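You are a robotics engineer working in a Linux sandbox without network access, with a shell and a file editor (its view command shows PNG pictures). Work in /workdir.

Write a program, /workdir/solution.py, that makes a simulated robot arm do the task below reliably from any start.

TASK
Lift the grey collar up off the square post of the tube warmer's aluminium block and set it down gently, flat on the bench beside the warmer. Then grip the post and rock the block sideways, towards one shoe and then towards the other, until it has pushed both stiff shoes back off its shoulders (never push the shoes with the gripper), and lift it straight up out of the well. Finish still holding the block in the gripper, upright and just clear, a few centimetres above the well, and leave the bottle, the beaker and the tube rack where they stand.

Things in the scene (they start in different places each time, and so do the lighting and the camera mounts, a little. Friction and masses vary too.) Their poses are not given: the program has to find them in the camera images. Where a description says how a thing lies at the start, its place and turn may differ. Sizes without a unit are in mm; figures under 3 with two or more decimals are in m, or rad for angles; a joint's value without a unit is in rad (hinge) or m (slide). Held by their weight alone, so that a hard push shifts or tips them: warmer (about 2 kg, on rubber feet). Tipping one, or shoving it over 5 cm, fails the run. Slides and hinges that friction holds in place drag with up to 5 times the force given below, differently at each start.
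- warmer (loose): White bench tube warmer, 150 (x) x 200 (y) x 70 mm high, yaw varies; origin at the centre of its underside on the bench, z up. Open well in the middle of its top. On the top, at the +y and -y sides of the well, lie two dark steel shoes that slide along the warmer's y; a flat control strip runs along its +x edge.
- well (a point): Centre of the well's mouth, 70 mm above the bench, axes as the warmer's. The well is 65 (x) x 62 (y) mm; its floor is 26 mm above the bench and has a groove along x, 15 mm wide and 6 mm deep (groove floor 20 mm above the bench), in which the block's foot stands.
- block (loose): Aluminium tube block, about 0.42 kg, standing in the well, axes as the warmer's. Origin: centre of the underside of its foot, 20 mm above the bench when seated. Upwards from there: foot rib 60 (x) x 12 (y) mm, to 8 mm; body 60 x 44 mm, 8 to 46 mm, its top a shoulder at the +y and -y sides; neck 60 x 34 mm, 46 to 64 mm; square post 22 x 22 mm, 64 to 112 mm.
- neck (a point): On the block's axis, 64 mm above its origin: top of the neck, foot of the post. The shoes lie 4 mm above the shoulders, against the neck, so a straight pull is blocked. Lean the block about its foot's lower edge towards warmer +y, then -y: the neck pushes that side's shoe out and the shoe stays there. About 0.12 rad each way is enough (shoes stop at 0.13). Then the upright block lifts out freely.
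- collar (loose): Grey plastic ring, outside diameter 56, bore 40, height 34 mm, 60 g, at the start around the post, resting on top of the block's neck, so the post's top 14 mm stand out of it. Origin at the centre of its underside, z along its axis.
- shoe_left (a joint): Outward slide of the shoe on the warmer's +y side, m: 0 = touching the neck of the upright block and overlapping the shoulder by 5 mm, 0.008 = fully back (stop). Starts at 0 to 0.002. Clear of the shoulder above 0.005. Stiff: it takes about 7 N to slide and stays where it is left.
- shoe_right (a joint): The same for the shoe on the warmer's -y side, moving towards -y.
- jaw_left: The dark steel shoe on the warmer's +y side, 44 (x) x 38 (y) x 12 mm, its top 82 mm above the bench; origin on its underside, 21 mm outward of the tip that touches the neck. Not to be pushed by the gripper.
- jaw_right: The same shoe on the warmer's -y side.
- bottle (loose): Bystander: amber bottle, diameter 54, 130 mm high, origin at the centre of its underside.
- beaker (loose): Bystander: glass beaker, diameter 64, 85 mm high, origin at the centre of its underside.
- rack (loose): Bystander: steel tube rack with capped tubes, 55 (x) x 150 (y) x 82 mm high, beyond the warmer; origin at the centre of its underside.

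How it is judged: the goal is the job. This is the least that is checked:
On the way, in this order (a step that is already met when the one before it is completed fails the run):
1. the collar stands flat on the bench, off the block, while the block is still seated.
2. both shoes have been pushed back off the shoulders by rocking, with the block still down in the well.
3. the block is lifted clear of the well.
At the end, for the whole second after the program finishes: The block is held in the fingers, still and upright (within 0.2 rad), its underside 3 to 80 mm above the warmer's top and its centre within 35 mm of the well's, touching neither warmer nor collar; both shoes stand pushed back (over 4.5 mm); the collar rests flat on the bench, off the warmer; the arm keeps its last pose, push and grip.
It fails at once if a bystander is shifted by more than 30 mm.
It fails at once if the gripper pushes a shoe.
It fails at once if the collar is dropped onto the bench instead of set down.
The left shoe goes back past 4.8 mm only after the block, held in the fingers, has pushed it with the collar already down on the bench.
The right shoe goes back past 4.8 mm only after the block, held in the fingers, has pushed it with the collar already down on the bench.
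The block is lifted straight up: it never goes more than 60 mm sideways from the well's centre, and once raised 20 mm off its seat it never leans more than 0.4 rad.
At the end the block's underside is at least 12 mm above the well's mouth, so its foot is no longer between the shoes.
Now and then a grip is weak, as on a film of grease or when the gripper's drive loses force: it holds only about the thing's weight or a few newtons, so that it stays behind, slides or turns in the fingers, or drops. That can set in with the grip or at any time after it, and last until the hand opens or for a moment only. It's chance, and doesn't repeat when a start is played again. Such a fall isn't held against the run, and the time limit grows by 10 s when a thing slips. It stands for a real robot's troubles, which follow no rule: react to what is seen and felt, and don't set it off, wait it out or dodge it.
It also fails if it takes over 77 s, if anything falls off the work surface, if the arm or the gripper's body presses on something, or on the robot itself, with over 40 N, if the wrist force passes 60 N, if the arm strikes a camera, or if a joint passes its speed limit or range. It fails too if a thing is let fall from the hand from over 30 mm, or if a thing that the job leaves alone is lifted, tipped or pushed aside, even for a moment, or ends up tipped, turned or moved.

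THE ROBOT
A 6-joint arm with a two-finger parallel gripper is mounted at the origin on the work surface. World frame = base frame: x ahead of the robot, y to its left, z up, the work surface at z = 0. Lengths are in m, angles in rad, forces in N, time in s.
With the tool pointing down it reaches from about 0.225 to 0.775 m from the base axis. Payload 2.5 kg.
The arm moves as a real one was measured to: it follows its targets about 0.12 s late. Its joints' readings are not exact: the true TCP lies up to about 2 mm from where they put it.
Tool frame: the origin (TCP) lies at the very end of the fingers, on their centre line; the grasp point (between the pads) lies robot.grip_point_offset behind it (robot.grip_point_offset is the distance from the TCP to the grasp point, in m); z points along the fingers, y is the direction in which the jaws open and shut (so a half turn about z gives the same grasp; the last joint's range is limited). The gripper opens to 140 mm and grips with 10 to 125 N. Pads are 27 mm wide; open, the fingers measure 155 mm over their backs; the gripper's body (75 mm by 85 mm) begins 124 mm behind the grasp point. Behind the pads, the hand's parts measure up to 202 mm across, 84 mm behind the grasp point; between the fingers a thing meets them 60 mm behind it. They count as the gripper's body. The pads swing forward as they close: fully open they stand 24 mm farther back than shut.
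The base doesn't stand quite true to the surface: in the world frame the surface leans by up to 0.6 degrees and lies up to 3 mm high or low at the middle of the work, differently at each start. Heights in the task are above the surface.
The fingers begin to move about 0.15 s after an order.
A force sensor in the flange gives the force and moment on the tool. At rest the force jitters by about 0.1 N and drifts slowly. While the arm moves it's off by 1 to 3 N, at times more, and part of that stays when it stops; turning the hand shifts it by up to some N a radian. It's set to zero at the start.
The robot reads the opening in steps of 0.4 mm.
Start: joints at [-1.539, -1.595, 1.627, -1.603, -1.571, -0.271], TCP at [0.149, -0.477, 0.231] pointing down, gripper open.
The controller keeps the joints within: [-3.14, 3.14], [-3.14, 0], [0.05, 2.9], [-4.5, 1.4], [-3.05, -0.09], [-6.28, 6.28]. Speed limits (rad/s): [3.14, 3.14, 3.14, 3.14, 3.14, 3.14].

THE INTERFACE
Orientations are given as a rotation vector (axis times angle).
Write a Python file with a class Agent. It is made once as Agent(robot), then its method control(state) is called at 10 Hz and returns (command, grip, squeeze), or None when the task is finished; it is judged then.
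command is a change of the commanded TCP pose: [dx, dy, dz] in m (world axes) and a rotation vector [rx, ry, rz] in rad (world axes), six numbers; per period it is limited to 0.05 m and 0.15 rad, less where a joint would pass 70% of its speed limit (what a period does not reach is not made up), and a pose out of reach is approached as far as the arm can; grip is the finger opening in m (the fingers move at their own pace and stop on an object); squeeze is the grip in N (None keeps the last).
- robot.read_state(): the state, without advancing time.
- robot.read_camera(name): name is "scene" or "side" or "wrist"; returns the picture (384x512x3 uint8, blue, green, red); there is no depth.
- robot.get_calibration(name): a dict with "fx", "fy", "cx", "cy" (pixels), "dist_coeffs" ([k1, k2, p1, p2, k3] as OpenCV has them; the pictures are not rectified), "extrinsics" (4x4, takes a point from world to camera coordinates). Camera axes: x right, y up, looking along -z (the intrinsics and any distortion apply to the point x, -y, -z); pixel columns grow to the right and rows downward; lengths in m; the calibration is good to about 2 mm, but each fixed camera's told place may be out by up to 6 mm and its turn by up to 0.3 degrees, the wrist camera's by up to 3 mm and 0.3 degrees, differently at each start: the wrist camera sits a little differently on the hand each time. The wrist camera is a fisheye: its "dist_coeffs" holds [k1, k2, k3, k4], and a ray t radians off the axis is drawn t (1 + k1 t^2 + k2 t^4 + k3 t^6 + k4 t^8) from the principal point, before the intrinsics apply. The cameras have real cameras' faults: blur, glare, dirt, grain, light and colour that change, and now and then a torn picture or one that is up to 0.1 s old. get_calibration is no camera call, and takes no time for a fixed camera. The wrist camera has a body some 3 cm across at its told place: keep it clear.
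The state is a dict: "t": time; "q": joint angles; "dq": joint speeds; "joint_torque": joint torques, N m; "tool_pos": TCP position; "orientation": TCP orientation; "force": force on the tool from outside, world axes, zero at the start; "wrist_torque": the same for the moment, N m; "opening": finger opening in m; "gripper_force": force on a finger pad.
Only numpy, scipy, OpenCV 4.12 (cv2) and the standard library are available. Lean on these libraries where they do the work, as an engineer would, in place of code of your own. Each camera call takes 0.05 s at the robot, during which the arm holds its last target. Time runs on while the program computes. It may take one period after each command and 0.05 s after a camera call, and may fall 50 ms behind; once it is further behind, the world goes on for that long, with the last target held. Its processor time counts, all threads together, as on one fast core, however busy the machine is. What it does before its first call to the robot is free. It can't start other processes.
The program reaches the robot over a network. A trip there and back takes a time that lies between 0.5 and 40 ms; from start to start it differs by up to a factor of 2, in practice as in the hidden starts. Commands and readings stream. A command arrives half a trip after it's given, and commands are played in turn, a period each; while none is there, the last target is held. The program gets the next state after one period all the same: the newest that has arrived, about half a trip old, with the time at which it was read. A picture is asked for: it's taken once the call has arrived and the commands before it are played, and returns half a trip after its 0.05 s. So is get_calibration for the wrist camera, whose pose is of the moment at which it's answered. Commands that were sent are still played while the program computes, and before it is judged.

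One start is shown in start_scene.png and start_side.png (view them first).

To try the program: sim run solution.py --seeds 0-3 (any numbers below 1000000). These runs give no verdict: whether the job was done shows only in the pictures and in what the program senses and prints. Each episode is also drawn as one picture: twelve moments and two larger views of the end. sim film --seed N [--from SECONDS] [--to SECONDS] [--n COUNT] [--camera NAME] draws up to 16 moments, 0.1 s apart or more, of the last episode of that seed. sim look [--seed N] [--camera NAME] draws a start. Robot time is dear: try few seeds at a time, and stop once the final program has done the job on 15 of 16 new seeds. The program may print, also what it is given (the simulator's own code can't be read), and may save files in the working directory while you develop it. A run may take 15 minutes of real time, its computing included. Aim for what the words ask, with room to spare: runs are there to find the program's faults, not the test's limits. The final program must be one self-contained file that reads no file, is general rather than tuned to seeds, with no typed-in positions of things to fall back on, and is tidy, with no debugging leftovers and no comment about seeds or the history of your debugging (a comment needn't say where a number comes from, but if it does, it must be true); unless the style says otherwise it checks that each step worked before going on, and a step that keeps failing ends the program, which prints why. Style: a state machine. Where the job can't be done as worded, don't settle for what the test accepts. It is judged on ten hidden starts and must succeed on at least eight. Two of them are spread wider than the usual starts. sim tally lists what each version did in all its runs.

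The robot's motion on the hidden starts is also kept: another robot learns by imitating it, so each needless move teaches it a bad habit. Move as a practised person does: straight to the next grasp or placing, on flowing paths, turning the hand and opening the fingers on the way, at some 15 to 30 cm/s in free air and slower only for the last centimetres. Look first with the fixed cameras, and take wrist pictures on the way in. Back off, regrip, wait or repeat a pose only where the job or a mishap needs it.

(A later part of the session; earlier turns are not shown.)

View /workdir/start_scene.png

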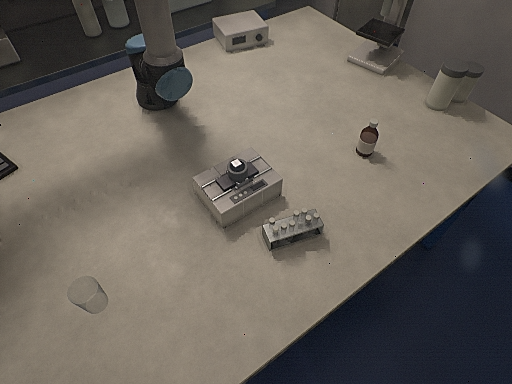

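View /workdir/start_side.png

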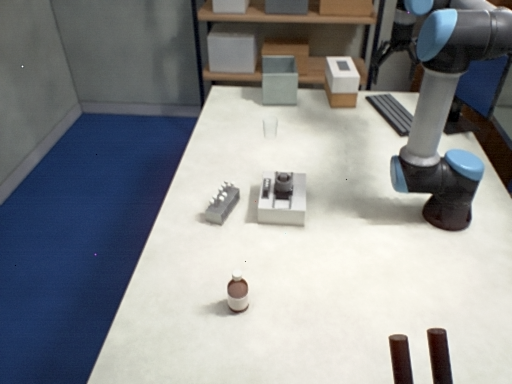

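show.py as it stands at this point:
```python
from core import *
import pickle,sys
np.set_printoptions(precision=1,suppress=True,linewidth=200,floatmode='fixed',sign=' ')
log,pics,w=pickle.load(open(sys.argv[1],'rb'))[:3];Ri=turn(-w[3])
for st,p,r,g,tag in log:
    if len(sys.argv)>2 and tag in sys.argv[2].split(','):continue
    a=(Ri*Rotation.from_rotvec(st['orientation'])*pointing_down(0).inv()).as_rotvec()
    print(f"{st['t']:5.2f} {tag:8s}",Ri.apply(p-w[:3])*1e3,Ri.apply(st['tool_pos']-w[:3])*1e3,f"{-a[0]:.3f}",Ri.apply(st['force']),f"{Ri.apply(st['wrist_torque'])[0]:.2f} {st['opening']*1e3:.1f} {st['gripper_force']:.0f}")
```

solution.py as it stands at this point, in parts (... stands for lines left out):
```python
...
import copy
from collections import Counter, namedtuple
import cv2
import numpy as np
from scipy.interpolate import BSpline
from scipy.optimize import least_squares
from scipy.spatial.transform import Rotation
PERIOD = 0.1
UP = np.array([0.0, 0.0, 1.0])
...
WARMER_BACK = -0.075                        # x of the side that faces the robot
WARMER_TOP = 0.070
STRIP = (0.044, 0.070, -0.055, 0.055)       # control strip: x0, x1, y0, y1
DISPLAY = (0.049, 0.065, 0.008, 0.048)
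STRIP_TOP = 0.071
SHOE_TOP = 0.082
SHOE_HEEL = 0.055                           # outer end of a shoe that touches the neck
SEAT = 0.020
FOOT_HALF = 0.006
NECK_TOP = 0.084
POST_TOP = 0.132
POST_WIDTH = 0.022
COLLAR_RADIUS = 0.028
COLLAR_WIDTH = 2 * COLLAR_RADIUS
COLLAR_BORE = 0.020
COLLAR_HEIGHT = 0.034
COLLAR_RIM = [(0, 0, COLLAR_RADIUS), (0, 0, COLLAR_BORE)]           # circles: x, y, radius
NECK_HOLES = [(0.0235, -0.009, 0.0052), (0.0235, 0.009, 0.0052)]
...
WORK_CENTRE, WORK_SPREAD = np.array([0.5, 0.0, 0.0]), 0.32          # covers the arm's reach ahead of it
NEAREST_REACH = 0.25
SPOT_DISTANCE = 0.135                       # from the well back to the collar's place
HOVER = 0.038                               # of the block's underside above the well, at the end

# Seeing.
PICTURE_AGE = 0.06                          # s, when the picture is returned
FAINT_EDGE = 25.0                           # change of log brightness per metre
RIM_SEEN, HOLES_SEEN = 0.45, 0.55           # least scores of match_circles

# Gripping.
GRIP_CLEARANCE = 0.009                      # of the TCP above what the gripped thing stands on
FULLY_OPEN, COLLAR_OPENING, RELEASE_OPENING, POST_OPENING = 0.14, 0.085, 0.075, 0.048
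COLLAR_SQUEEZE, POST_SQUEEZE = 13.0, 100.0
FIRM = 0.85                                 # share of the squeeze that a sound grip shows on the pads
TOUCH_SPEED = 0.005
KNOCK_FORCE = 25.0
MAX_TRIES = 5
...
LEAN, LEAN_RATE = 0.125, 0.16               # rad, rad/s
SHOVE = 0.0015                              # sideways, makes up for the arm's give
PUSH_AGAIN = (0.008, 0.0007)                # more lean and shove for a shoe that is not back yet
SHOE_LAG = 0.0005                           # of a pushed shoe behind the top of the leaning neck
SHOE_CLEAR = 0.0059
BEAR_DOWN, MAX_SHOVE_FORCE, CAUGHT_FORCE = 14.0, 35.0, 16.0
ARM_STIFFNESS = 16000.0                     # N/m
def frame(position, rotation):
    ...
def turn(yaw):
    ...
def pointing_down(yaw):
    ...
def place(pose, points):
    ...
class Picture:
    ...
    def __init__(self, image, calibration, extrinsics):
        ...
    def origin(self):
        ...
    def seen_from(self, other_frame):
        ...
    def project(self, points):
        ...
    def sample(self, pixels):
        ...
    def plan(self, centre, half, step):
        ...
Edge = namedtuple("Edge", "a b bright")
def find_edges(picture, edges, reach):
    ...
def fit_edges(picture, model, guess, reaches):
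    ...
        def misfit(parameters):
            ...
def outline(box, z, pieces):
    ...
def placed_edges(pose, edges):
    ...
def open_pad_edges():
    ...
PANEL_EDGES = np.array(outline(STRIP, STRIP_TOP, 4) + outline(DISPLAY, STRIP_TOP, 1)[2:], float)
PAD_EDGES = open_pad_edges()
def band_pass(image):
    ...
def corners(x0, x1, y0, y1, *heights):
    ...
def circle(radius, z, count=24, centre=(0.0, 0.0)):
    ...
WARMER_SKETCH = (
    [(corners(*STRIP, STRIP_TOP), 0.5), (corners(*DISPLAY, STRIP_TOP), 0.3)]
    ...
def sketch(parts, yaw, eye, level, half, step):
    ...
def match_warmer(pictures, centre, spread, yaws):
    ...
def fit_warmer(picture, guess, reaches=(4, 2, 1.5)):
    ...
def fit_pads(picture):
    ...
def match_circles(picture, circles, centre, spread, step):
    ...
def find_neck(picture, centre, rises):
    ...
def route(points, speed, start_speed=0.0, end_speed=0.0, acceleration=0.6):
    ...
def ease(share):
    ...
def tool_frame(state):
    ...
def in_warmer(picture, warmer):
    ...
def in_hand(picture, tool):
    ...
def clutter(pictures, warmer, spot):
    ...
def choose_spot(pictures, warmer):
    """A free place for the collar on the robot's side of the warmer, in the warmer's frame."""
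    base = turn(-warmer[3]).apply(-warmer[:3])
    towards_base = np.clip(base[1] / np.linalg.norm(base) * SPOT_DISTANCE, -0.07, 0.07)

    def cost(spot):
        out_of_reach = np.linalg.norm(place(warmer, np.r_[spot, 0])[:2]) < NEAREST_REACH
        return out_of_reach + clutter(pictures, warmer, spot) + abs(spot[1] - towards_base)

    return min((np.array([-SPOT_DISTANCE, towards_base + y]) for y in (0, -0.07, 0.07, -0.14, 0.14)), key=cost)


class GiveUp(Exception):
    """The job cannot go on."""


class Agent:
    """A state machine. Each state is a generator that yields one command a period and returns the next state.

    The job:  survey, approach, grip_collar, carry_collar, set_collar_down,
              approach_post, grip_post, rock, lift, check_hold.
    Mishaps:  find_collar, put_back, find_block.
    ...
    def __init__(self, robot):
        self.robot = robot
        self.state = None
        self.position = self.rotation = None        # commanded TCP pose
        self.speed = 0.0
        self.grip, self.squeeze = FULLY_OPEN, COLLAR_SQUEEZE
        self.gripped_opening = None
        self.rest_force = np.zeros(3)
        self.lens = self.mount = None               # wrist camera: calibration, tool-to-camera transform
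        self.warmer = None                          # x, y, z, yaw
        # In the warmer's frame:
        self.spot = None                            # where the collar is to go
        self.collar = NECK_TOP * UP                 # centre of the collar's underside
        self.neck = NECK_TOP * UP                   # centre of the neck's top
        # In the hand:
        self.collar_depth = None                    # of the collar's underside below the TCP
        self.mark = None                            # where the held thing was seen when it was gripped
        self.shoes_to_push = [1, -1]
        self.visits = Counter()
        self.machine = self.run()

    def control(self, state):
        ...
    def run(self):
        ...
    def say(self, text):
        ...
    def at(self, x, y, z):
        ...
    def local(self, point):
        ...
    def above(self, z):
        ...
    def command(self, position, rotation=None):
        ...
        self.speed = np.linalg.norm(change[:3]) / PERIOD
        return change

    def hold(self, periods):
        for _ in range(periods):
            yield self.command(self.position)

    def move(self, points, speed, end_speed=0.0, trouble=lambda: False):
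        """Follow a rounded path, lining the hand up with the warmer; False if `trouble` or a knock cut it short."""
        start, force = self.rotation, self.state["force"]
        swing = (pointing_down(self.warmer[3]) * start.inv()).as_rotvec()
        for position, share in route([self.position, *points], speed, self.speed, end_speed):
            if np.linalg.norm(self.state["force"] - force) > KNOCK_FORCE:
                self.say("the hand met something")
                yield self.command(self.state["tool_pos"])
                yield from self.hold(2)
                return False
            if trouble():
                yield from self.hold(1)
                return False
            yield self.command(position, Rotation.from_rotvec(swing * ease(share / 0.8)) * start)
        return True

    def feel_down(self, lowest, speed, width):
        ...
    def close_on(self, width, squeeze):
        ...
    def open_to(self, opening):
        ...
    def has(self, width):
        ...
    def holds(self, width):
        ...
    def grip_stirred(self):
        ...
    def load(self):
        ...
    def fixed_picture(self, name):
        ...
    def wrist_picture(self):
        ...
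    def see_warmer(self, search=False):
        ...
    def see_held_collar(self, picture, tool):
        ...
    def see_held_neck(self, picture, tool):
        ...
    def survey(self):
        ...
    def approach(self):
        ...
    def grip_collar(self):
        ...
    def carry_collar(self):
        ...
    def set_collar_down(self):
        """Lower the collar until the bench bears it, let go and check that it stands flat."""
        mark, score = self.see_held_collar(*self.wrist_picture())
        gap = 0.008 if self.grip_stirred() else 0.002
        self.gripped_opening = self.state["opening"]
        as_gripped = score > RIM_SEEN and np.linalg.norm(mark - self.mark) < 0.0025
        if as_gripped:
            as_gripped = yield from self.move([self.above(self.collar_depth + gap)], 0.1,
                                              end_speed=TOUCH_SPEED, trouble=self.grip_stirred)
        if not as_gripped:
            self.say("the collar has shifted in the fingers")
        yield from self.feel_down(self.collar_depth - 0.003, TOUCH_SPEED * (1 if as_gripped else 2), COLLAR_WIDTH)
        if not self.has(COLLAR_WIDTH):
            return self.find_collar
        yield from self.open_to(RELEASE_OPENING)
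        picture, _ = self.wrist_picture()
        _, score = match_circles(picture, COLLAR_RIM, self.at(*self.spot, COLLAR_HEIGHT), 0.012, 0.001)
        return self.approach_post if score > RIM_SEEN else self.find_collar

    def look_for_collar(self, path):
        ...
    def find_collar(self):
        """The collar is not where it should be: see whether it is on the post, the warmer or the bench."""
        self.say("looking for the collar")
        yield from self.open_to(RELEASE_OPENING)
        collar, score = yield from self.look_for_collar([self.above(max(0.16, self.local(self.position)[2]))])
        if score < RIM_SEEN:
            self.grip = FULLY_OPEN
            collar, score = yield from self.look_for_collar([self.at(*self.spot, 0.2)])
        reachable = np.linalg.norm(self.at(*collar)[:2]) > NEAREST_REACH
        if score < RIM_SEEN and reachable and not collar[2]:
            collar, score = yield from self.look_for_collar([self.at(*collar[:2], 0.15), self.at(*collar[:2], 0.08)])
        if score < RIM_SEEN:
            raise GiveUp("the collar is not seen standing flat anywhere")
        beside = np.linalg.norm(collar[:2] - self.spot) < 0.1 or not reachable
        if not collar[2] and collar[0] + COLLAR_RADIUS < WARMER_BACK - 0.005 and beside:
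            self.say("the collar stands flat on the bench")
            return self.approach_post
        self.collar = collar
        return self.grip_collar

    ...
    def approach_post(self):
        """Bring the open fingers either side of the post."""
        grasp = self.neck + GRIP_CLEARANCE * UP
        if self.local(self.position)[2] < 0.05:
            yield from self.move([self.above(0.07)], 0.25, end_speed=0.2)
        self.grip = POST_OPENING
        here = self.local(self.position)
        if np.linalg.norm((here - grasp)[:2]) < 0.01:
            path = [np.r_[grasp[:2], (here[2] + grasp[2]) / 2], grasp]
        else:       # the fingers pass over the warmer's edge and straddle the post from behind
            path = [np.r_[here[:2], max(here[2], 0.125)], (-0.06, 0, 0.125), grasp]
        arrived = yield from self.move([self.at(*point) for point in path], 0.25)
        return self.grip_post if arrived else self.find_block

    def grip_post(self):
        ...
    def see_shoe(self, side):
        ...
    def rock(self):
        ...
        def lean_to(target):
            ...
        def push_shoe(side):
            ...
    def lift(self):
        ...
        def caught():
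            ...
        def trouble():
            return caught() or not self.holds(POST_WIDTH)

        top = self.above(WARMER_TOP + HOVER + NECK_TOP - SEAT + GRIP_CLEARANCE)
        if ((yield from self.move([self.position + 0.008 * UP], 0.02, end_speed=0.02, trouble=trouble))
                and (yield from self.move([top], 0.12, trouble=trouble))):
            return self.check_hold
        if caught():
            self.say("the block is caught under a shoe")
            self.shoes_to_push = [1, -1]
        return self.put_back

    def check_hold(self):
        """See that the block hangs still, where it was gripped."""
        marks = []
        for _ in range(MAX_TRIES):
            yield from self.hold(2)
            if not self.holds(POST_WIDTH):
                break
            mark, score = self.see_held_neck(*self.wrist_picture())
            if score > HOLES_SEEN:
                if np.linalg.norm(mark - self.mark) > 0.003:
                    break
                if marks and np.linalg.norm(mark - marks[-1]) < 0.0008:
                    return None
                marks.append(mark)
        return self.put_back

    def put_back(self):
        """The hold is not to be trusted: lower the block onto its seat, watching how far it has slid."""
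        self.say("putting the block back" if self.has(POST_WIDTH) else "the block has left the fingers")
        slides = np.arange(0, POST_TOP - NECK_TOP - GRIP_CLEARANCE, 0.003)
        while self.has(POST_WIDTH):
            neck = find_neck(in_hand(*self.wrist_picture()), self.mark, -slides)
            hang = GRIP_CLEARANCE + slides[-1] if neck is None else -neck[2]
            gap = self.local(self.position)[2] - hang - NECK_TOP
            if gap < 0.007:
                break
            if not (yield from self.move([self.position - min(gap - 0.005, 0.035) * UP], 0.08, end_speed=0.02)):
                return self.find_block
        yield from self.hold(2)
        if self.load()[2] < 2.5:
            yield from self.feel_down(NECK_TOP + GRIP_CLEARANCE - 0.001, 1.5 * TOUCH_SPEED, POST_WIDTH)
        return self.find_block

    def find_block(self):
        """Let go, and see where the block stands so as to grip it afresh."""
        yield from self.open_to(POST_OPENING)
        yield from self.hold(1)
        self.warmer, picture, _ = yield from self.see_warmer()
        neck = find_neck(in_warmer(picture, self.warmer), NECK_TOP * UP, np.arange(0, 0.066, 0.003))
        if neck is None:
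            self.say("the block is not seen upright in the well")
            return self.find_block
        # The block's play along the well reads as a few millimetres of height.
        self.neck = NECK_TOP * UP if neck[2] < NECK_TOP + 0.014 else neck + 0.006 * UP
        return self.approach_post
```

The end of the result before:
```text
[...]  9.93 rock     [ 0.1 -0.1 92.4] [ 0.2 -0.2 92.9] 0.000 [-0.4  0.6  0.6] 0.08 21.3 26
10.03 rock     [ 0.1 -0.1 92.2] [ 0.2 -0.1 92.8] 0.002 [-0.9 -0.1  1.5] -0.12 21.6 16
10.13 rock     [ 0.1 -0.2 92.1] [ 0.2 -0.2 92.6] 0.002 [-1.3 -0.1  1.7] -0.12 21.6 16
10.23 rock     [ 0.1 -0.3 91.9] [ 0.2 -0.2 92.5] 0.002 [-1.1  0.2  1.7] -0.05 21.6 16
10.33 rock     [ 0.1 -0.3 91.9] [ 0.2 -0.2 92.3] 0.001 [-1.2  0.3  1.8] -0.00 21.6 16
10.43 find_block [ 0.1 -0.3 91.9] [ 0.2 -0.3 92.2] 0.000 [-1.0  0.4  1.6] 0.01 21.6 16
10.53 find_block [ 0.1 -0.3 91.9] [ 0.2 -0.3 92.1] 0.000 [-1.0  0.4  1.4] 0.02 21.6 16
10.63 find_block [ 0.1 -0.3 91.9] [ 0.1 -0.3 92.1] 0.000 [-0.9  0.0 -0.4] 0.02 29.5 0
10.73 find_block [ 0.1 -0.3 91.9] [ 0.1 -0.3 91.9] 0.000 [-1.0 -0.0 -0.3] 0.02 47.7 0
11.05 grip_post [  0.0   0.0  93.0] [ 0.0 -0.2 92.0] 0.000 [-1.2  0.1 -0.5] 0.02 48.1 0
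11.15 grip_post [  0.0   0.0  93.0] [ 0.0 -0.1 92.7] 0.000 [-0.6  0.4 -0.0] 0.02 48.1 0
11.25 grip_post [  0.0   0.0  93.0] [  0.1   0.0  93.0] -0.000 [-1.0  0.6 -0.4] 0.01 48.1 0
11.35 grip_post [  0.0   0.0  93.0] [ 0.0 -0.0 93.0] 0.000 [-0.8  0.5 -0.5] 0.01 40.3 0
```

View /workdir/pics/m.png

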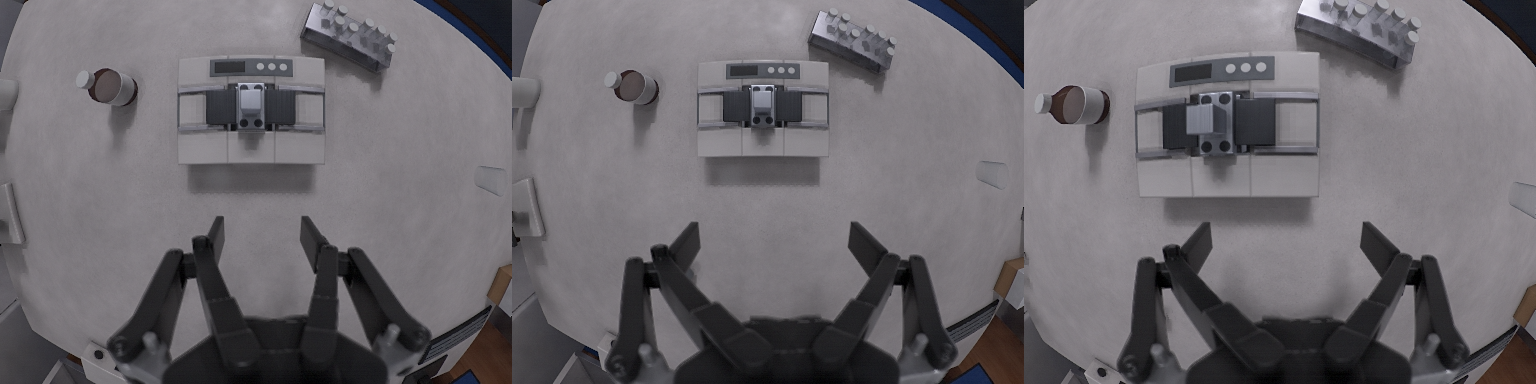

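```bash
cd /workdir; sim film --seed 61 --camera side --from 5.4 --to 10 --n 12; python3 show.py data/r_0.65_0.16*.pkl | awk '$1>4.3 && $1<11' | awk 'NR<26||NR%3==0'
```

View /workdir/pics/part_0_61.png

```text
picture: /workdir/pics/part_1_61.png
 4.34 grip_collar [ -0.0   0.1 113.4] [  1.8  -1.8 141.2] 0.000 [-0.3 -0.1  1.2] 0.06 85.0 0
 4.44 grip_collar [ -0.0   0.1 101.6] [  0.6  -0.4 129.5] 0.000 [-0.3 -0.8  1.1] 0.09 85.0 0
 4.54 grip_collar [-0.0  0.1 94.5] [   0.2    0.0  116.6] 0.000 [-0.8 -1.7 -0.5] 0.06 85.0 0
 4.64 grip_collar [-0.0  0.1 92.1] [ -0.0   0.1 104.9] -0.000 [ 0.0 -1.6 -0.0] 0.06 85.0 0
 4.74 grip_collar [-0.0  0.1 92.1] [-0.2  0.1 96.8] -0.000 [-0.4 -0.6 -0.9] 0.04 85.0 0
 4.84 grip_collar [-0.0  0.1 92.1] [-0.1  0.1 93.2] -0.000 [-0.3 -0.6  0.1] 0.05 85.0 0
 4.94 grip_collar [-0.0  0.1 92.1] [-0.1  0.1 92.3] -0.000 [-0.5 -0.7 -0.1] 0.05 77.2 0
 5.04 grip_collar [-0.0  0.1 92.1] [  0.0   0.1  92.2] -0.000 [ 0.5 -2.5  3.0] -0.06 55.2 14
 5.14 carry_collar [-0.0  0.1 94.9] [  0.1   0.1  92.3] 0.000 [-0.2 -1.1  1.5] 0.09 55.2 14
 5.30 carry_collar [ -0.0   0.1 103.3] [-0.0  0.1 92.5] -0.000 [-0.2 -1.4 -0.9] 0.06 55.2 14
 5.40 carry_collar [ -0.0   0.1 117.3] [-0.2  0.1 94.9] -0.000 [ 0.3 -0.6 -1.4] 0.05 55.2 14
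 5.50 carry_collar [ -0.0   0.1 134.7] [ -0.2   0.1 102.2] -0.000 [-0.6 -1.2 -1.4] 0.05 55.2 14
 5.60 carry_collar [ -0.0   0.1 147.4] [ -0.1   0.1 114.7] -0.000 [-0.6 -1.3 -0.8] 0.04 55.2 14
 5.70 carry_collar [ -0.6   0.0 154.7] [   0.1    0.1  130.4] -0.000 [-0.6 -0.8 -0.5] 0.03 55.2 14
 5.80 carry_collar [ -8.1  -1.0 159.7] [   0.2    0.0  143.7] 0.000 [-0.2 -0.6  0.4] 0.05 55.2 14
 5.90 carry_collar [-22.6  -2.9 162.9] [ -1.2  -0.2 152.4] 0.000 [ 0.9 -1.3 -0.2] 0.06 55.2 14
 6.00 carry_collar [-42.9  -5.6 164.6] [ -7.8  -1.0 158.0] 0.000 [ 2.0 -0.4 -0.1] 0.06 55.2 14
 6.10 carry_collar [-66.8  -8.7 165.1] [-20.6  -2.7 161.8] -0.000 [ 0.7 -0.7 -0.4] 0.07 55.2 14
 6.20 carry_collar [-88.8 -11.6 161.5] [-39.2  -5.2 164.0] -0.000 [ 0.6 -1.1 -0.8] 0.05 55.2 14
 6.30 carry_collar [-106.3  -13.9  150.5] [-61.3  -8.1 164.6] 0.000 [-0.9 -1.3 -0.8] 0.05 55.2 14
 6.40 carry_collar [-119.9  -15.7  131.7] [-82.9 -11.0 161.5] 0.000 [ 0.5 -3.1  0.5] 0.07 55.2 14
 6.50 carry_collar [-128.2  -16.8  109.1] [-101.0  -13.4  151.9] 0.000 [ 0.0 -2.2  1.0] 0.05 55.2 14
 6.60 carry_collar [-132.8  -17.4   85.6] [-115.3  -15.2  135.1] 0.000 [-0.7 -1.5  1.1] 0.04 55.2 14
 6.70 carry_collar [-134.6  -17.6   65.9] [-124.9  -16.5  113.8] 0.000 [-1.5 -1.5  0.3] 0.03 55.2 14
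 6.80 carry_collar [-135.2  -17.7   51.7] [-130.7  -17.2   91.1] 0.000 [-0.8 -0.9 -1.1] 0.05 55.2 14
 7.00 set_collar_down [-135.3  -17.7   42.1] [-135.0  -17.7   55.8] -0.000 [-0.7  0.0 -0.6] 0.05 55.2 14
 7.36 set_collar_down [-135.3  -17.7   39.1] [-135.3  -17.7   41.3] -0.000 [-0.0 -0.7 -0.2] 0.05 55.2 14
 7.66 set_collar_down [-135.3  -17.7   36.1] [-135.3  -17.7   38.3] -0.000 [-0.2 -1.1 -0.2] 0.06 55.2 14
 7.96 set_collar_down [-135.3  -17.7   33.1] [-135.3  -17.7   35.3] -0.000 [-0.1 -0.9 -0.6] 0.04 55.2 14
 8.26 set_collar_down [-135.3  -17.7   30.1] [-135.3  -17.7   32.3] -0.000 [-0.5 -1.4 -0.7] 0.06 55.2 14
 8.56 set_collar_down [-135.3  -17.7   27.1] [-135.3  -17.7   29.3] -0.000 [ 0.2 -1.2 -0.1] 0.07 55.2 14
 8.86 set_collar_down [-135.3  -17.7   24.1] [-135.3  -17.7   26.2] -0.000 [-0.4 -1.3 -0.2] 0.07 55.2 14
 9.16 set_collar_down [-135.3  -17.7   21.1] [-135.3  -17.7   23.3] 0.000 [-0.1 -1.2  0.5] 0.06 55.2 14
 9.46 set_collar_down [-135.3  -17.7   18.1] [-135.3  -17.7   20.3] 0.000 [-0.0 -0.8  0.1] 0.06 55.2 14
 9.76 set_collar_down [-135.3  -17.7   15.1] [-135.3  -17.7   17.3] -0.000 [-0.6 -0.7  0.0] 0.05 55.2 14
10.06 set_collar_down [-135.3  -17.7   12.1] [-135.3  -17.7   14.3] -0.000 [-0.3 -0.9 -0.1] 0.05 55.2 14
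10.36 set_collar_down [-135.3  -17.7    9.1] [-135.3  -17.7   11.3] -0.000 [-0.3 -1.0  0.3] 0.06 55.2 14
10.66 set_collar_down [-135.3  -17.7    6.1] [-135.3  -17.7    8.3] 0.000 [-0.3 -0.9 -0.1] 0.06 55.2 14
10.96 set_collar_down [-135.3  -17.7    7.3] [-134.9  -17.7    7.4] 0.000 [ 0.2 -1.4  2.1] 0.14 55.2 14
```

```text
The path /workdir/pics/part_0_61.png does not exist. Please provide a valid path.
```

View /workdir/pics/part_1_61.png

```bash
cd /workdir; cat > chk.py <<'E'
from solution import *
import pickle,glob
np.set_printoptions(precision=1,suppress=True,linewidth=200)
ims=[]
for f in sorted(glob.glob('data/old/r_*')+glob.glob('data/r_*')):
    log,pics,w=pickle.load(open(f,'rb'));o=[]
    P=[p for p in pics if p[0] in('grip_collar','set_collar_down')]
    if len(P)!=3: continue
    d=P[0][5]['tool_pos'][2]-w[2]-.084
    for tag,n,im,cal,M,st in P:
        T=tool_frame(st);H=in_hand(Picture(im,cal,M@np.linalg.inv(T)),T)
        o.append(match_circles(H,COLLAR_RIM,(.034-d)*UP,.015,.0007))
    s3=match_circles(H,COLLAR_RIM,(.034-d)*UP,.012,.001)[1]
    print(f[-20:],' '.join(f'{c[:2]*1e3}{s:.2f}' for c,s in o),'%.2f diff %.1f'%(s3,1e3*np.linalg.norm(o[0][0]-o[1][0])))
    if '0.65_0.16' in f: cv2.imwrite('pics/m.png',np.hstack([cv2.resize(p[2][130:290,180:340],None,fx=4,fy=4,interpolation=cv2.INTER_CUBIC) for p in P]))
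E
python3 chk.py
```

View /workdir/pics/m.png

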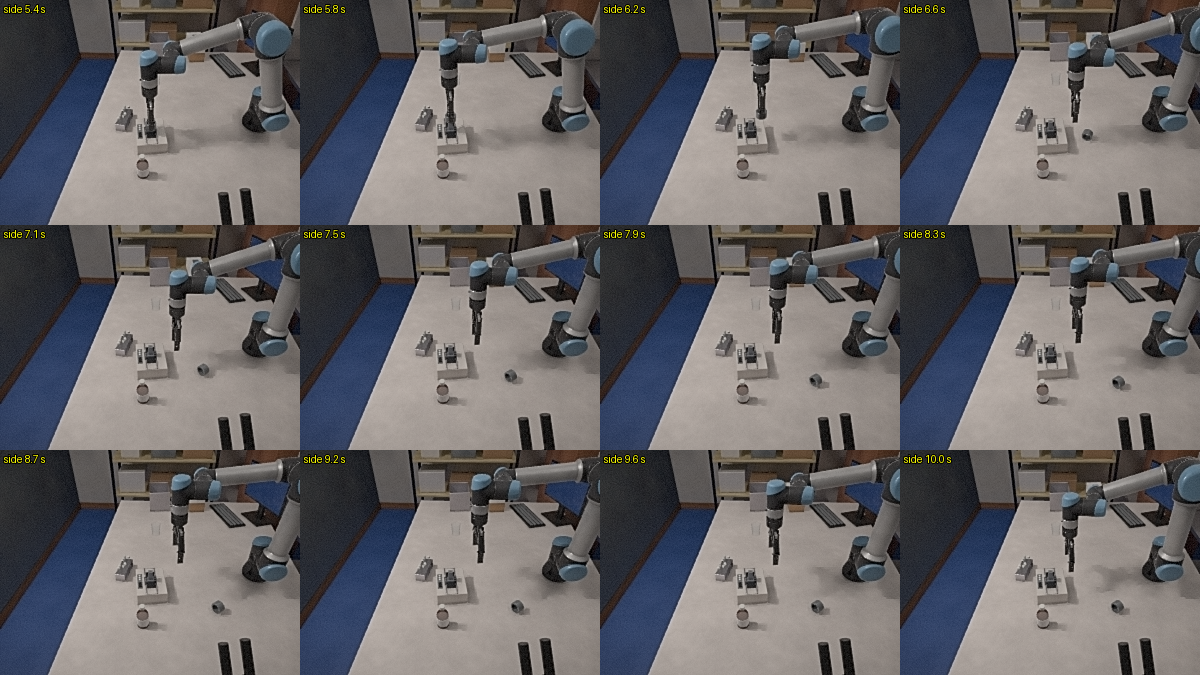

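```text
r_0.43_0.04_7718.pkl [2.5 0.3]0.58 [1.1 0.3]0.63 [2.4 1.7]0.57 0.57 diff 1.4
_0.46_-0.13_7647.pkl [3.8 0.1]0.62 [3.1 0.3]0.58 [4.3 1.8]0.61 0.59 diff 0.7
r_0.47_0.03_6870.pkl [-1.1 -0.4]0.54 [-1.  -0.1]0.71 [ 0.4 -0.6]0.61 0.59 diff 0.4
_0.50_-0.05_6866.pkl [ 3.2 -0.1]0.53 [3.9 0.6]0.71 [ 3.8 -0.1]0.75 0.73 diff 1.0
_0.51_-0.06_6795.pkl [3.2 0.4]0.58 [2.4 0.1]0.62 [2.5 0.3]0.69 0.65 diff 0.9
_0.51_-0.13_6868.pkl [1.5 1.1]0.54 [1.3 1.1]0.67 [1.1 0.6]0.61 0.56 diff 0.2
r_0.55_0.05_7587.pkl [2.4 0.1]0.59 [1.8 0.6]0.74 [0.3 1. ]0.73 0.70 diff 0.7
_0.56_-0.02_6869.pkl [-1.7  0.3]0.53 [-1.7  0.3]0.70 [-1.8 -0.1]0.68 0.64 diff 0.0
r_0.56_0.04_6793.pkl [4.5 0.4]0.55 [3.6 0.3]0.66 [3.8 0.3]0.60 0.54 diff 0.9
_0.58_-0.22_7568.pkl [0.3 0.6]0.57 [0.4 0.3]0.74 [0.3 0.1]0.70 0.67 diff 0.4
r_0.59_0.01_7687.pkl [3.1 0.1]0.56 [ 2.  -0.3]0.53 [1.  0.1]0.54 0.52 diff 1.1
_0.61_-0.08_7760.pkl [ 0.1 -0.3]0.49 [ 0.3 -0.3]0.73 [0.3 0.3]0.66 0.63 diff 0.2
_0.62_-0.07_7649.pkl [1.1 0.3]0.57 [0.4 0.3]0.70 [ 0.4 -0.1]0.61 0.56 diff 0.7
_0.63_-0.00_7640.pkl [1.  0.3]0.68 [1.  0.3]0.69 [0.6 0.4]0.68 0.65 diff 0.0
_0.63_-0.05_6796.pkl [-1.7  0.4]0.58 [-1.7  0.3]0.76 [-1.3 -0.3]0.74 0.71 diff 0.2
r_0.63_0.11_6793.pkl [ 4.5 -0.1]0.63 [4.6 0.3]0.76 [ 3.6 -0.1]0.66 0.63 diff 0.4
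_0.65_-0.01_7727.pkl [ 0.3 -0.1]0.54 [ 0.3 -0.1]0.72 [ 0.3 -0.3]0.68 0.65 diff 0.0
_0.65_-0.08_7718.pkl [3.4 0.4]0.67 [2.7 0.3]0.63 [4.1 0.4]0.56 0.54 diff 0.7
_0.69_-0.02_7568.pkl [1.8 0.3]0.53 [1.  0.4]0.58 [1.  0.3]0.58 0.54 diff 0.9
_0.69_-0.06_7569.pkl [-1.   0.6]0.60 [-1.  1.]0.59 [-0.4 -1.8]0.59 0.57 diff 0.4
_0.50_-0.00_8267.pkl [-0.6  0.3]0.57 [-0.4  0.6]0.75 [-0.4  0.1]0.74 0.71 diff 0.4
r_0.57_0.12_8194.pkl [-1.3 -0.3]0.64 [-1.8 -0.3]0.56 [-1.1 -0.3]0.62 0.60 diff 0.5
r_0.58_0.10_8398.pkl [2.  0.4]0.52 [1.7 0.6]0.72 [1.5 0.3]0.74 0.71 diff 0.4
r_0.64_0.12_8056.pkl [ 1.7 -0.4]0.63 [1.1 0.3]0.61 [11.6  5.5]0.54 0.53 diff 0.9
r_0.65_0.16_8309.pkl [ 1.1 -0.3]0.55 [-1.3 -0.4]0.44 [ 0.6 -0.3]0.59 0.53 diff 2.5
_0.69_-0.10_8123.pkl [-0.3  1.1]0.56 [-0.3 -0.3]0.73 [-0.3  0.3]0.72 0.69 diff 1.4
```

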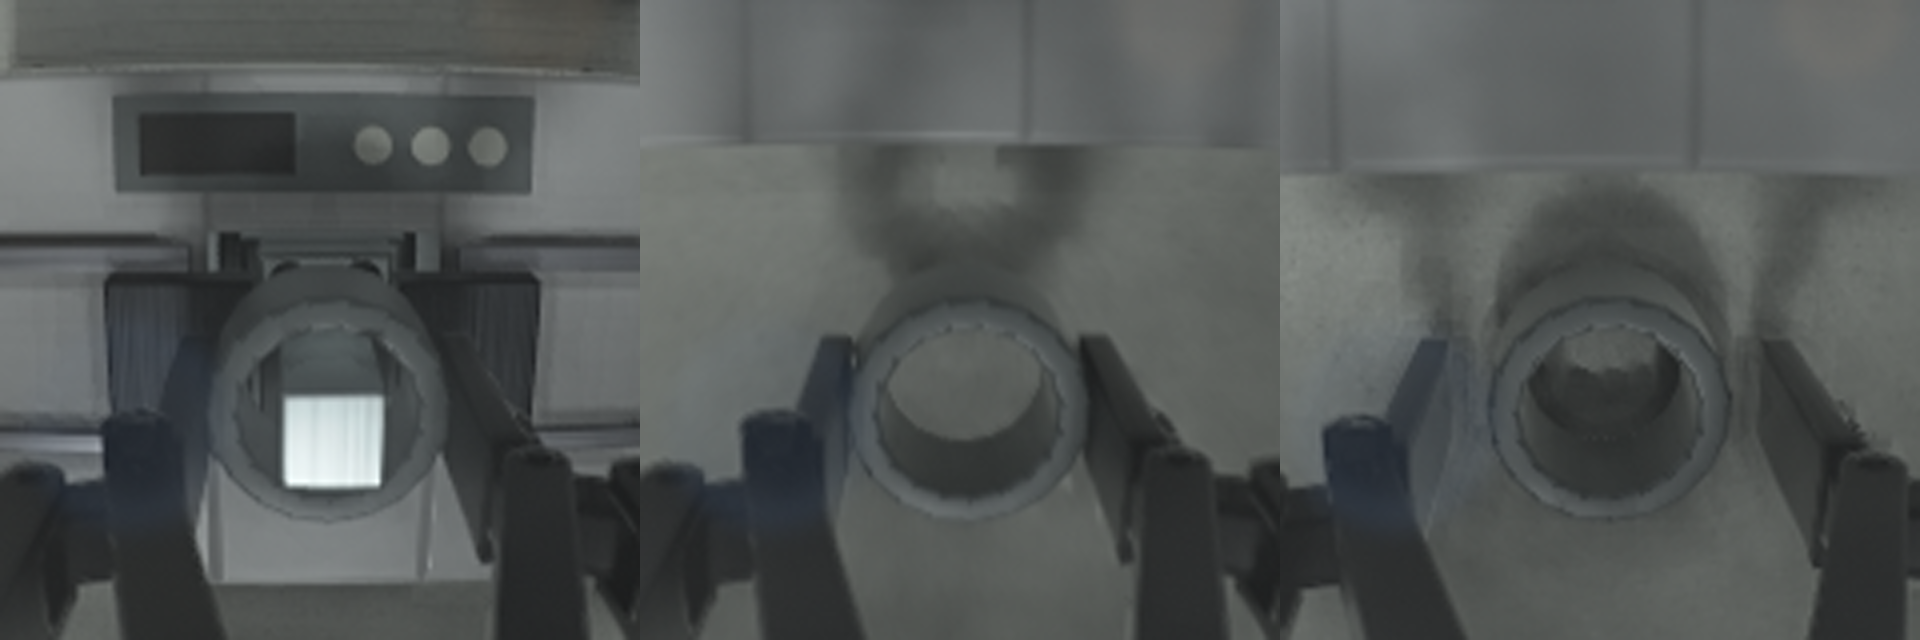

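```bash
cd /workdir; python3 - <<'E'
s=open('solution.py').read()
def rep(a,b):
    global s
    assert s.count(a)==1,(s.count(a),a)
    s=s.replace(a,b)
rep("RIM_SEEN, HOLES_SEEN = 0.45, 0.55           # least scores of match_circles","RIM_HINTED, RIM_SEEN, HOLES_SEEN = 0.3, 0.44, 0.55      # least scores of match_circles")
rep("as_gripped = score > RIM_SEEN and np.linalg.norm(mark - self.mark) < 0.0025",
"shift = mark - self.mark        # sliding down shows as a shift towards the camera, along +x\n        as_gripped = score > RIM_HINTED and shift[0] < 0.002 and np.linalg.norm(shift) < 0.004")
rep("if score > RIM_SEEN else self.find_collar","if score > (RIM_HINTED if as_gripped else RIM_SEEN) else self.find_collar")
rep("if score < RIM_SEEN and reachable and","if RIM_HINTED < score < RIM_SEEN and reachable and")
rep("np.linalg.norm(mark - self.mark) > 0.003","np.linalg.norm(mark - self.mark) > 0.0014")
rep('''    def move(self,''','''    def halt(self):
        """Stop where the hand is now rather than where it was sent."""
        yield self.command(self.state["tool_pos"])
        yield from self.hold(2)

    def move(self,''')
rep('''                yield self.command(self.state["tool_pos"])
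                yield from self.hold(2)
''','''                yield from self.halt()
''')
rep('''            if trouble():
                yield from self.hold(1)
                return False
''','''            if trouble():
                self.speed = 0.0
                return False
''')
rep('''            self.shoes_to_push = [1, -1]
        return self.put_back
''','''            self.shoes_to_push = [1, -1]
            yield from self.halt()
        return self.put_back
''')
rep('''            if not (yield from self.move([self.position - min(gap - 0.005, 0.035) * UP], 0.08, end_speed=0.02)):
                return''','''            if not (yield from self.move([self.position - min(gap - 0.005, 0.035) * UP], 0.07, end_speed=0.02,
                                         trouble=lambda: not self.has(POST_WIDTH))):
                yield from self.halt()
                return''')
rep('''        yield from self.open_to(POST_OPENING)
        yield from self.hold(1)''','''        yield from self.open_to(POST_OPENING)
        yield from self.hold(2)''')
open('solution.py','w').write(s)
E
cat > chk2.py <<'E'
from solution import *
import pickle,glob
np.set_printoptions(precision=3,suppress=True,linewidth=200)
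R=[]
for f in sorted(glob.glob('data/*/r_*')+glob.glob('data/r_*')):
    log,pics,w=pickle.load(open(f,'rb'))
    P=[Picture(p[2],p[3],p[3]['extrinsics']) for p in pics[:2]]
    q,s=match_warmer(P,WORK_CENTRE,WORK_SPREAD,np.linspace(-1.5,1.5,31))
    other=max(match_warmer(P,q[:3]+d,.1,np.linspace(-1.5,1.5,16))[1] for d in ([.15,0,0],[-.15,0,0],[0,.16,0],[0,-.16,0]))
    cl=[clutter(P,q,np.array([-.135,y])) for y in(-.07,0,.07)]
    sh,ag=fit_pads(Picture(pics[2][2],pics[2][3],pics[2][4]))
    ag2=[];ns=[]
    for tag,n,im,cal,M,st in pics[3:]:
        if n!='wrist':continue
        T=tool_frame(st);W=Picture(im,cal,M@np.linalg.inv(T))
        if tag in('approach','rock'):ag2.append(fit_warmer(W,w)[1])
        if tag in('rock','check_hold','grip_post'):ns.append(Agent.see_held_neck(None,W,T)[1])
    R.append([s,other,np.linalg.norm(q[:2]-w[:2]),abs(q[3]-w[3]),max(cl),ag,np.abs(sh).max(),min(ag2),min(ns+[1]),*w,sum(p[0]=='survey' for p in pics)])
R=np.array(R);print(len(R));print('score other err yaw clutter pads shift panel holes w');print(R.min(0));print(np.median(R,0));print(R.max(0));print(np.sort(R[:,0]-R[:,1])[:5],np.sort(R[:,8])[:6],np.sort(R[:,7])[:6],np.sort(R[:,5])[:6])
E
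python3 chk2.py
```

```bash
cd /workdir; cat solution.py dev.txt > dev.py; cat >> dev.py <<'F'
    def control(s,st,c=Agent.control if False else None):
        pass
F
cat solution.py dev.txt > dev.py; cat >> dev.py <<'F'
_B=Agent
class Agent(_B):
    def control(s,st):
        if s.visits['check_hold']==1 and s.visits['find_block']==0 or (s.visits['rock']==1 and s.visits['grip_post']==1 and st['t']>s.t_in['rock']+2.6 and s.warmer[1]>0): st=dict(st,gripper_force=50.)
        return super().control(st)
F
sed -i "s/ and s.visits\['find_block'\]==0 or/ and s.tag=='check_hold' or/" dev.py; sim run dev.py --seeds 70-71 | grep -v drawn;  python3 show.py $(ls -t data/r_*|head -1) | grep -E 'put_back|find_b'
```

```text
51
score other err yaw clutter pads shift panel holes w
[ 0.361  0.168  0.001  0.001  0.     0.75   0.     0.875  0.88   0.429 -0.217 -0.002 -0.37   3.   ]
[ 0.56   0.209  0.004  0.027  0.     1.     0.002  1.     0.979  0.561 -0.019  0.002  0.015  3.   ]
[0.683 0.314 0.008 0.076 0.112 1.    0.003 1.    1.    0.693 0.174 0.005 0.399 3.   ]
[0.188 0.199 0.199 0.219 0.236] [0.88  0.912 0.919 0.919 0.919 0.933] [0.875 0.875 0.875 0.875 0.875 0.875] [0.75  0.75  0.75  0.875 0.875 0.875]
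```

```text
seed 70: ran (23.98 s, 0.19 s of it while the program computed)
  peaks (forces smoothed over 0.04 s; joint_speed as a share of its limit): {'wrist_N': 22.12, 'joint_speed': 0.23}
  printed:
     11.7 s  left shoe pushed back 6.7 mm
     13.8 s  right shoe pushed back 7.7 mm
     16.7 s  putting the block back
     22.6 s  done: the block is held above the well
        data/r_0.49_-0.05_8599.pkl [ 0.492 -0.051 -0.002  0.376] [-0.135  0.064] endz 181 depth 11.2 rockFy 11 Fz 16 setFz 19 {'approach_post': 2, 'grip_post': 2, 'lift': 2, 'check_hold': 2}
seed 71: ran (26.43 s, 0.19 s of it while the program computed)
  peaks (forces smoothed over 0.04 s; joint_speed as a share of its limit): {'wrist_N': 20.38, 'joint_speed': 0.24}
  printed:
     11.7 s  left shoe pushed back 6.5 mm
     13.8 s  the grip on the post has gone weak
     16.4 s  right shoe pushed back 6.8 mm
     19.2 s  putting the block back
     25.1 s  done: the block is held above the well
        data/r_0.51_0.04_8614.pkl [ 0.511  0.039 -0.002  0.115] [-0.135  0.004] endz 181 depth 10.9 rockFy 13 Fz 14 setFz 12 {'approach_post': 3, 'grip_post': 3, 'rock': 2, 'find_block': 2, 'lift': 2, 'check_hold': 2}
2 run
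13.80 find_block [  0.0   0.0  91.9] [  0.9   0.1  93.0] -0.001 [-0.0  5.8 14.6] 1.36 19.0 50
13.90 find_block [  0.0   0.0  91.9] [  0.9   0.2  93.0] -0.000 [-0.2  5.7 14.7] 1.39 19.0 50
14.00 find_block [  0.0   0.0  91.9] [  0.4   0.1  92.5] -0.000 [-0.6  2.5  0.0] 0.11 26.9 50
14.10 find_block [  0.0   0.0  91.9] [  0.0   0.0  92.0] -0.000 [ 0.4  2.3  0.0] 0.13 47.7 50
14.20 find_block [  0.0   0.0  91.9] [  0.0   0.0  91.9] -0.000 [-0.1  2.3  0.1] 0.13 48.1 50
19.25 put_back [ -0.0   0.0 178.1] [ -0.2   0.1 180.3] -0.000 [ 0.2  2.2 -5.0] 0.14 19.0 50
19.42 put_back [ -0.0   0.0 171.3] [ -0.2   0.1 180.2] -0.000 [ 0.3  2.6 -4.6] 0.15 19.0 98
19.52 put_back [ -0.0   0.0 164.5] [ -0.2   0.1 177.6] -0.000 [-0.1  2.3 -4.2] 0.16 19.0 98
19.62 put_back [ -0.0   0.0 157.6] [ -0.2   0.1 172.2] -0.000 [ 0.1  2.2 -4.1] 0.13 19.0 98
19.72 put_back [ -0.0   0.0 150.7] [ -0.2   0.1 165.5] -0.000 [ 0.1  2.4 -4.0] 0.10 19.0 98
19.82 put_back [ -0.0   0.0 146.0] [ -0.3   0.1 158.7] -0.000 [-0.5  2.4 -4.1] 0.11 19.0 98
19.92 put_back [ -0.0   0.0 140.1] [ -0.3   0.1 152.1] -0.000 [ 0.1  2.4 -4.6] 0.11 19.0 98
20.08 put_back [ -0.0   0.0 133.9] [ -0.3   0.1 145.4] -0.000 [-0.6  2.8 -3.5] 0.10 19.0 98
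20.18 put_back [ -0.0   0.0 127.6] [ -0.2   0.1 140.7] -0.000 [ 0.3  1.9 -3.9] 0.09 19.0 98
20.28 put_back [ -0.0   0.0 121.4] [ -0.3   0.1 134.8] -0.000 [-0.3  2.4 -4.4] 0.13 19.0 98
20.38 put_back [ -0.0   0.0 115.1] [ -0.3   0.1 128.6] -0.000 [-0.5  2.6 -4.7] 0.16 19.0 98
20.48 put_back [ -0.0   0.0 111.0] [ -0.3   0.1 122.4] -0.000 [-0.5  2.6 -4.4] 0.12 19.0 98
20.58 put_back [ -0.0   0.0 106.4] [ -0.3   0.1 116.3] -0.000 [ 0.5  2.7 -4.9] 0.10 19.0 98
20.74 put_back [ -0.0   0.0 101.2] [ -0.3   0.1 110.6] -0.000 [-0.4  1.8 -4.4] 0.10 19.0 98
20.84 put_back [-0.0  0.0 98.0] [ -0.3   0.1 106.7] -0.000 [-0.1  1.8 -4.4] 0.11 19.0 98
20.94 put_back [-0.0  0.0 98.0] [ -0.3   0.1 102.1] -0.000 [-0.3  2.0 -4.0] 0.11 19.0 98
21.10 put_back [-0.0  0.0 98.0] [-0.4  0.2 97.9] -0.000 [-0.5  2.4 -4.9] 0.12 19.0 98
21.20 put_back [-0.0  0.0 97.2] [-0.4  0.2 97.6] -0.000 [-0.2  1.9 -4.4] 0.11 19.0 98
21.30 put_back [-0.0  0.0 96.5] [-0.3  0.1 97.5] -0.000 [-0.2  2.3 -4.3] 0.10 19.0 98
21.40 put_back [-0.0  0.0 95.7] [-0.3  0.1 96.9] -0.000 [-0.6  2.4 -3.7] 0.09 19.0 98
21.50 put_back [-0.0  0.0 95.0] [-0.3  0.1 96.2] -0.000 [-0.5  2.3 -3.9] 0.11 19.0 98
21.60 put_back [-0.0  0.0 94.2] [-0.3  0.1 95.5] -0.000 [-0.3  2.7 -4.6] 0.14 19.0 98
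21.70 put_back [-0.0  0.0 93.5] [-0.3  0.1 94.7] -0.000 [-0.3  2.1 -4.2] 0.12 19.0 98
21.80 put_back [-0.0  0.0 92.7] [-0.3  0.1 94.0] -0.000 [-0.1  2.6 -4.0] 0.11 19.0 98
21.90 put_back [-0.0  0.0 93.4] [-0.2  0.1 93.4] -0.000 [-2.2  2.9  3.5] 0.24 19.0 98
22.00 find_block [-0.0  0.0 93.4] [  0.0   0.0  93.3] 0.000 [-2.7  3.1  7.1] 0.38 19.0 99
22.10 find_block [-0.0  0.0 93.4] [-0.0  0.1 93.4] 0.000 [-1.5  2.6  2.0] 0.22 19.0 98
22.20 find_block [-0.0  0.0 93.4] [-0.1  0.1 93.3] -0.000 [-0.3  2.4  0.5] 0.13 26.9 0
22.30 find_block [-0.0  0.0 93.4] [-0.0  0.0 93.4] -0.000 [ 0.2  2.7  0.7] 0.13 47.7 0
22.40 find_block [-0.0  0.0 93.4] [-0.0  0.0 93.4] -0.000 [-0.2  2.5  0.8] 0.13 48.1 0
```

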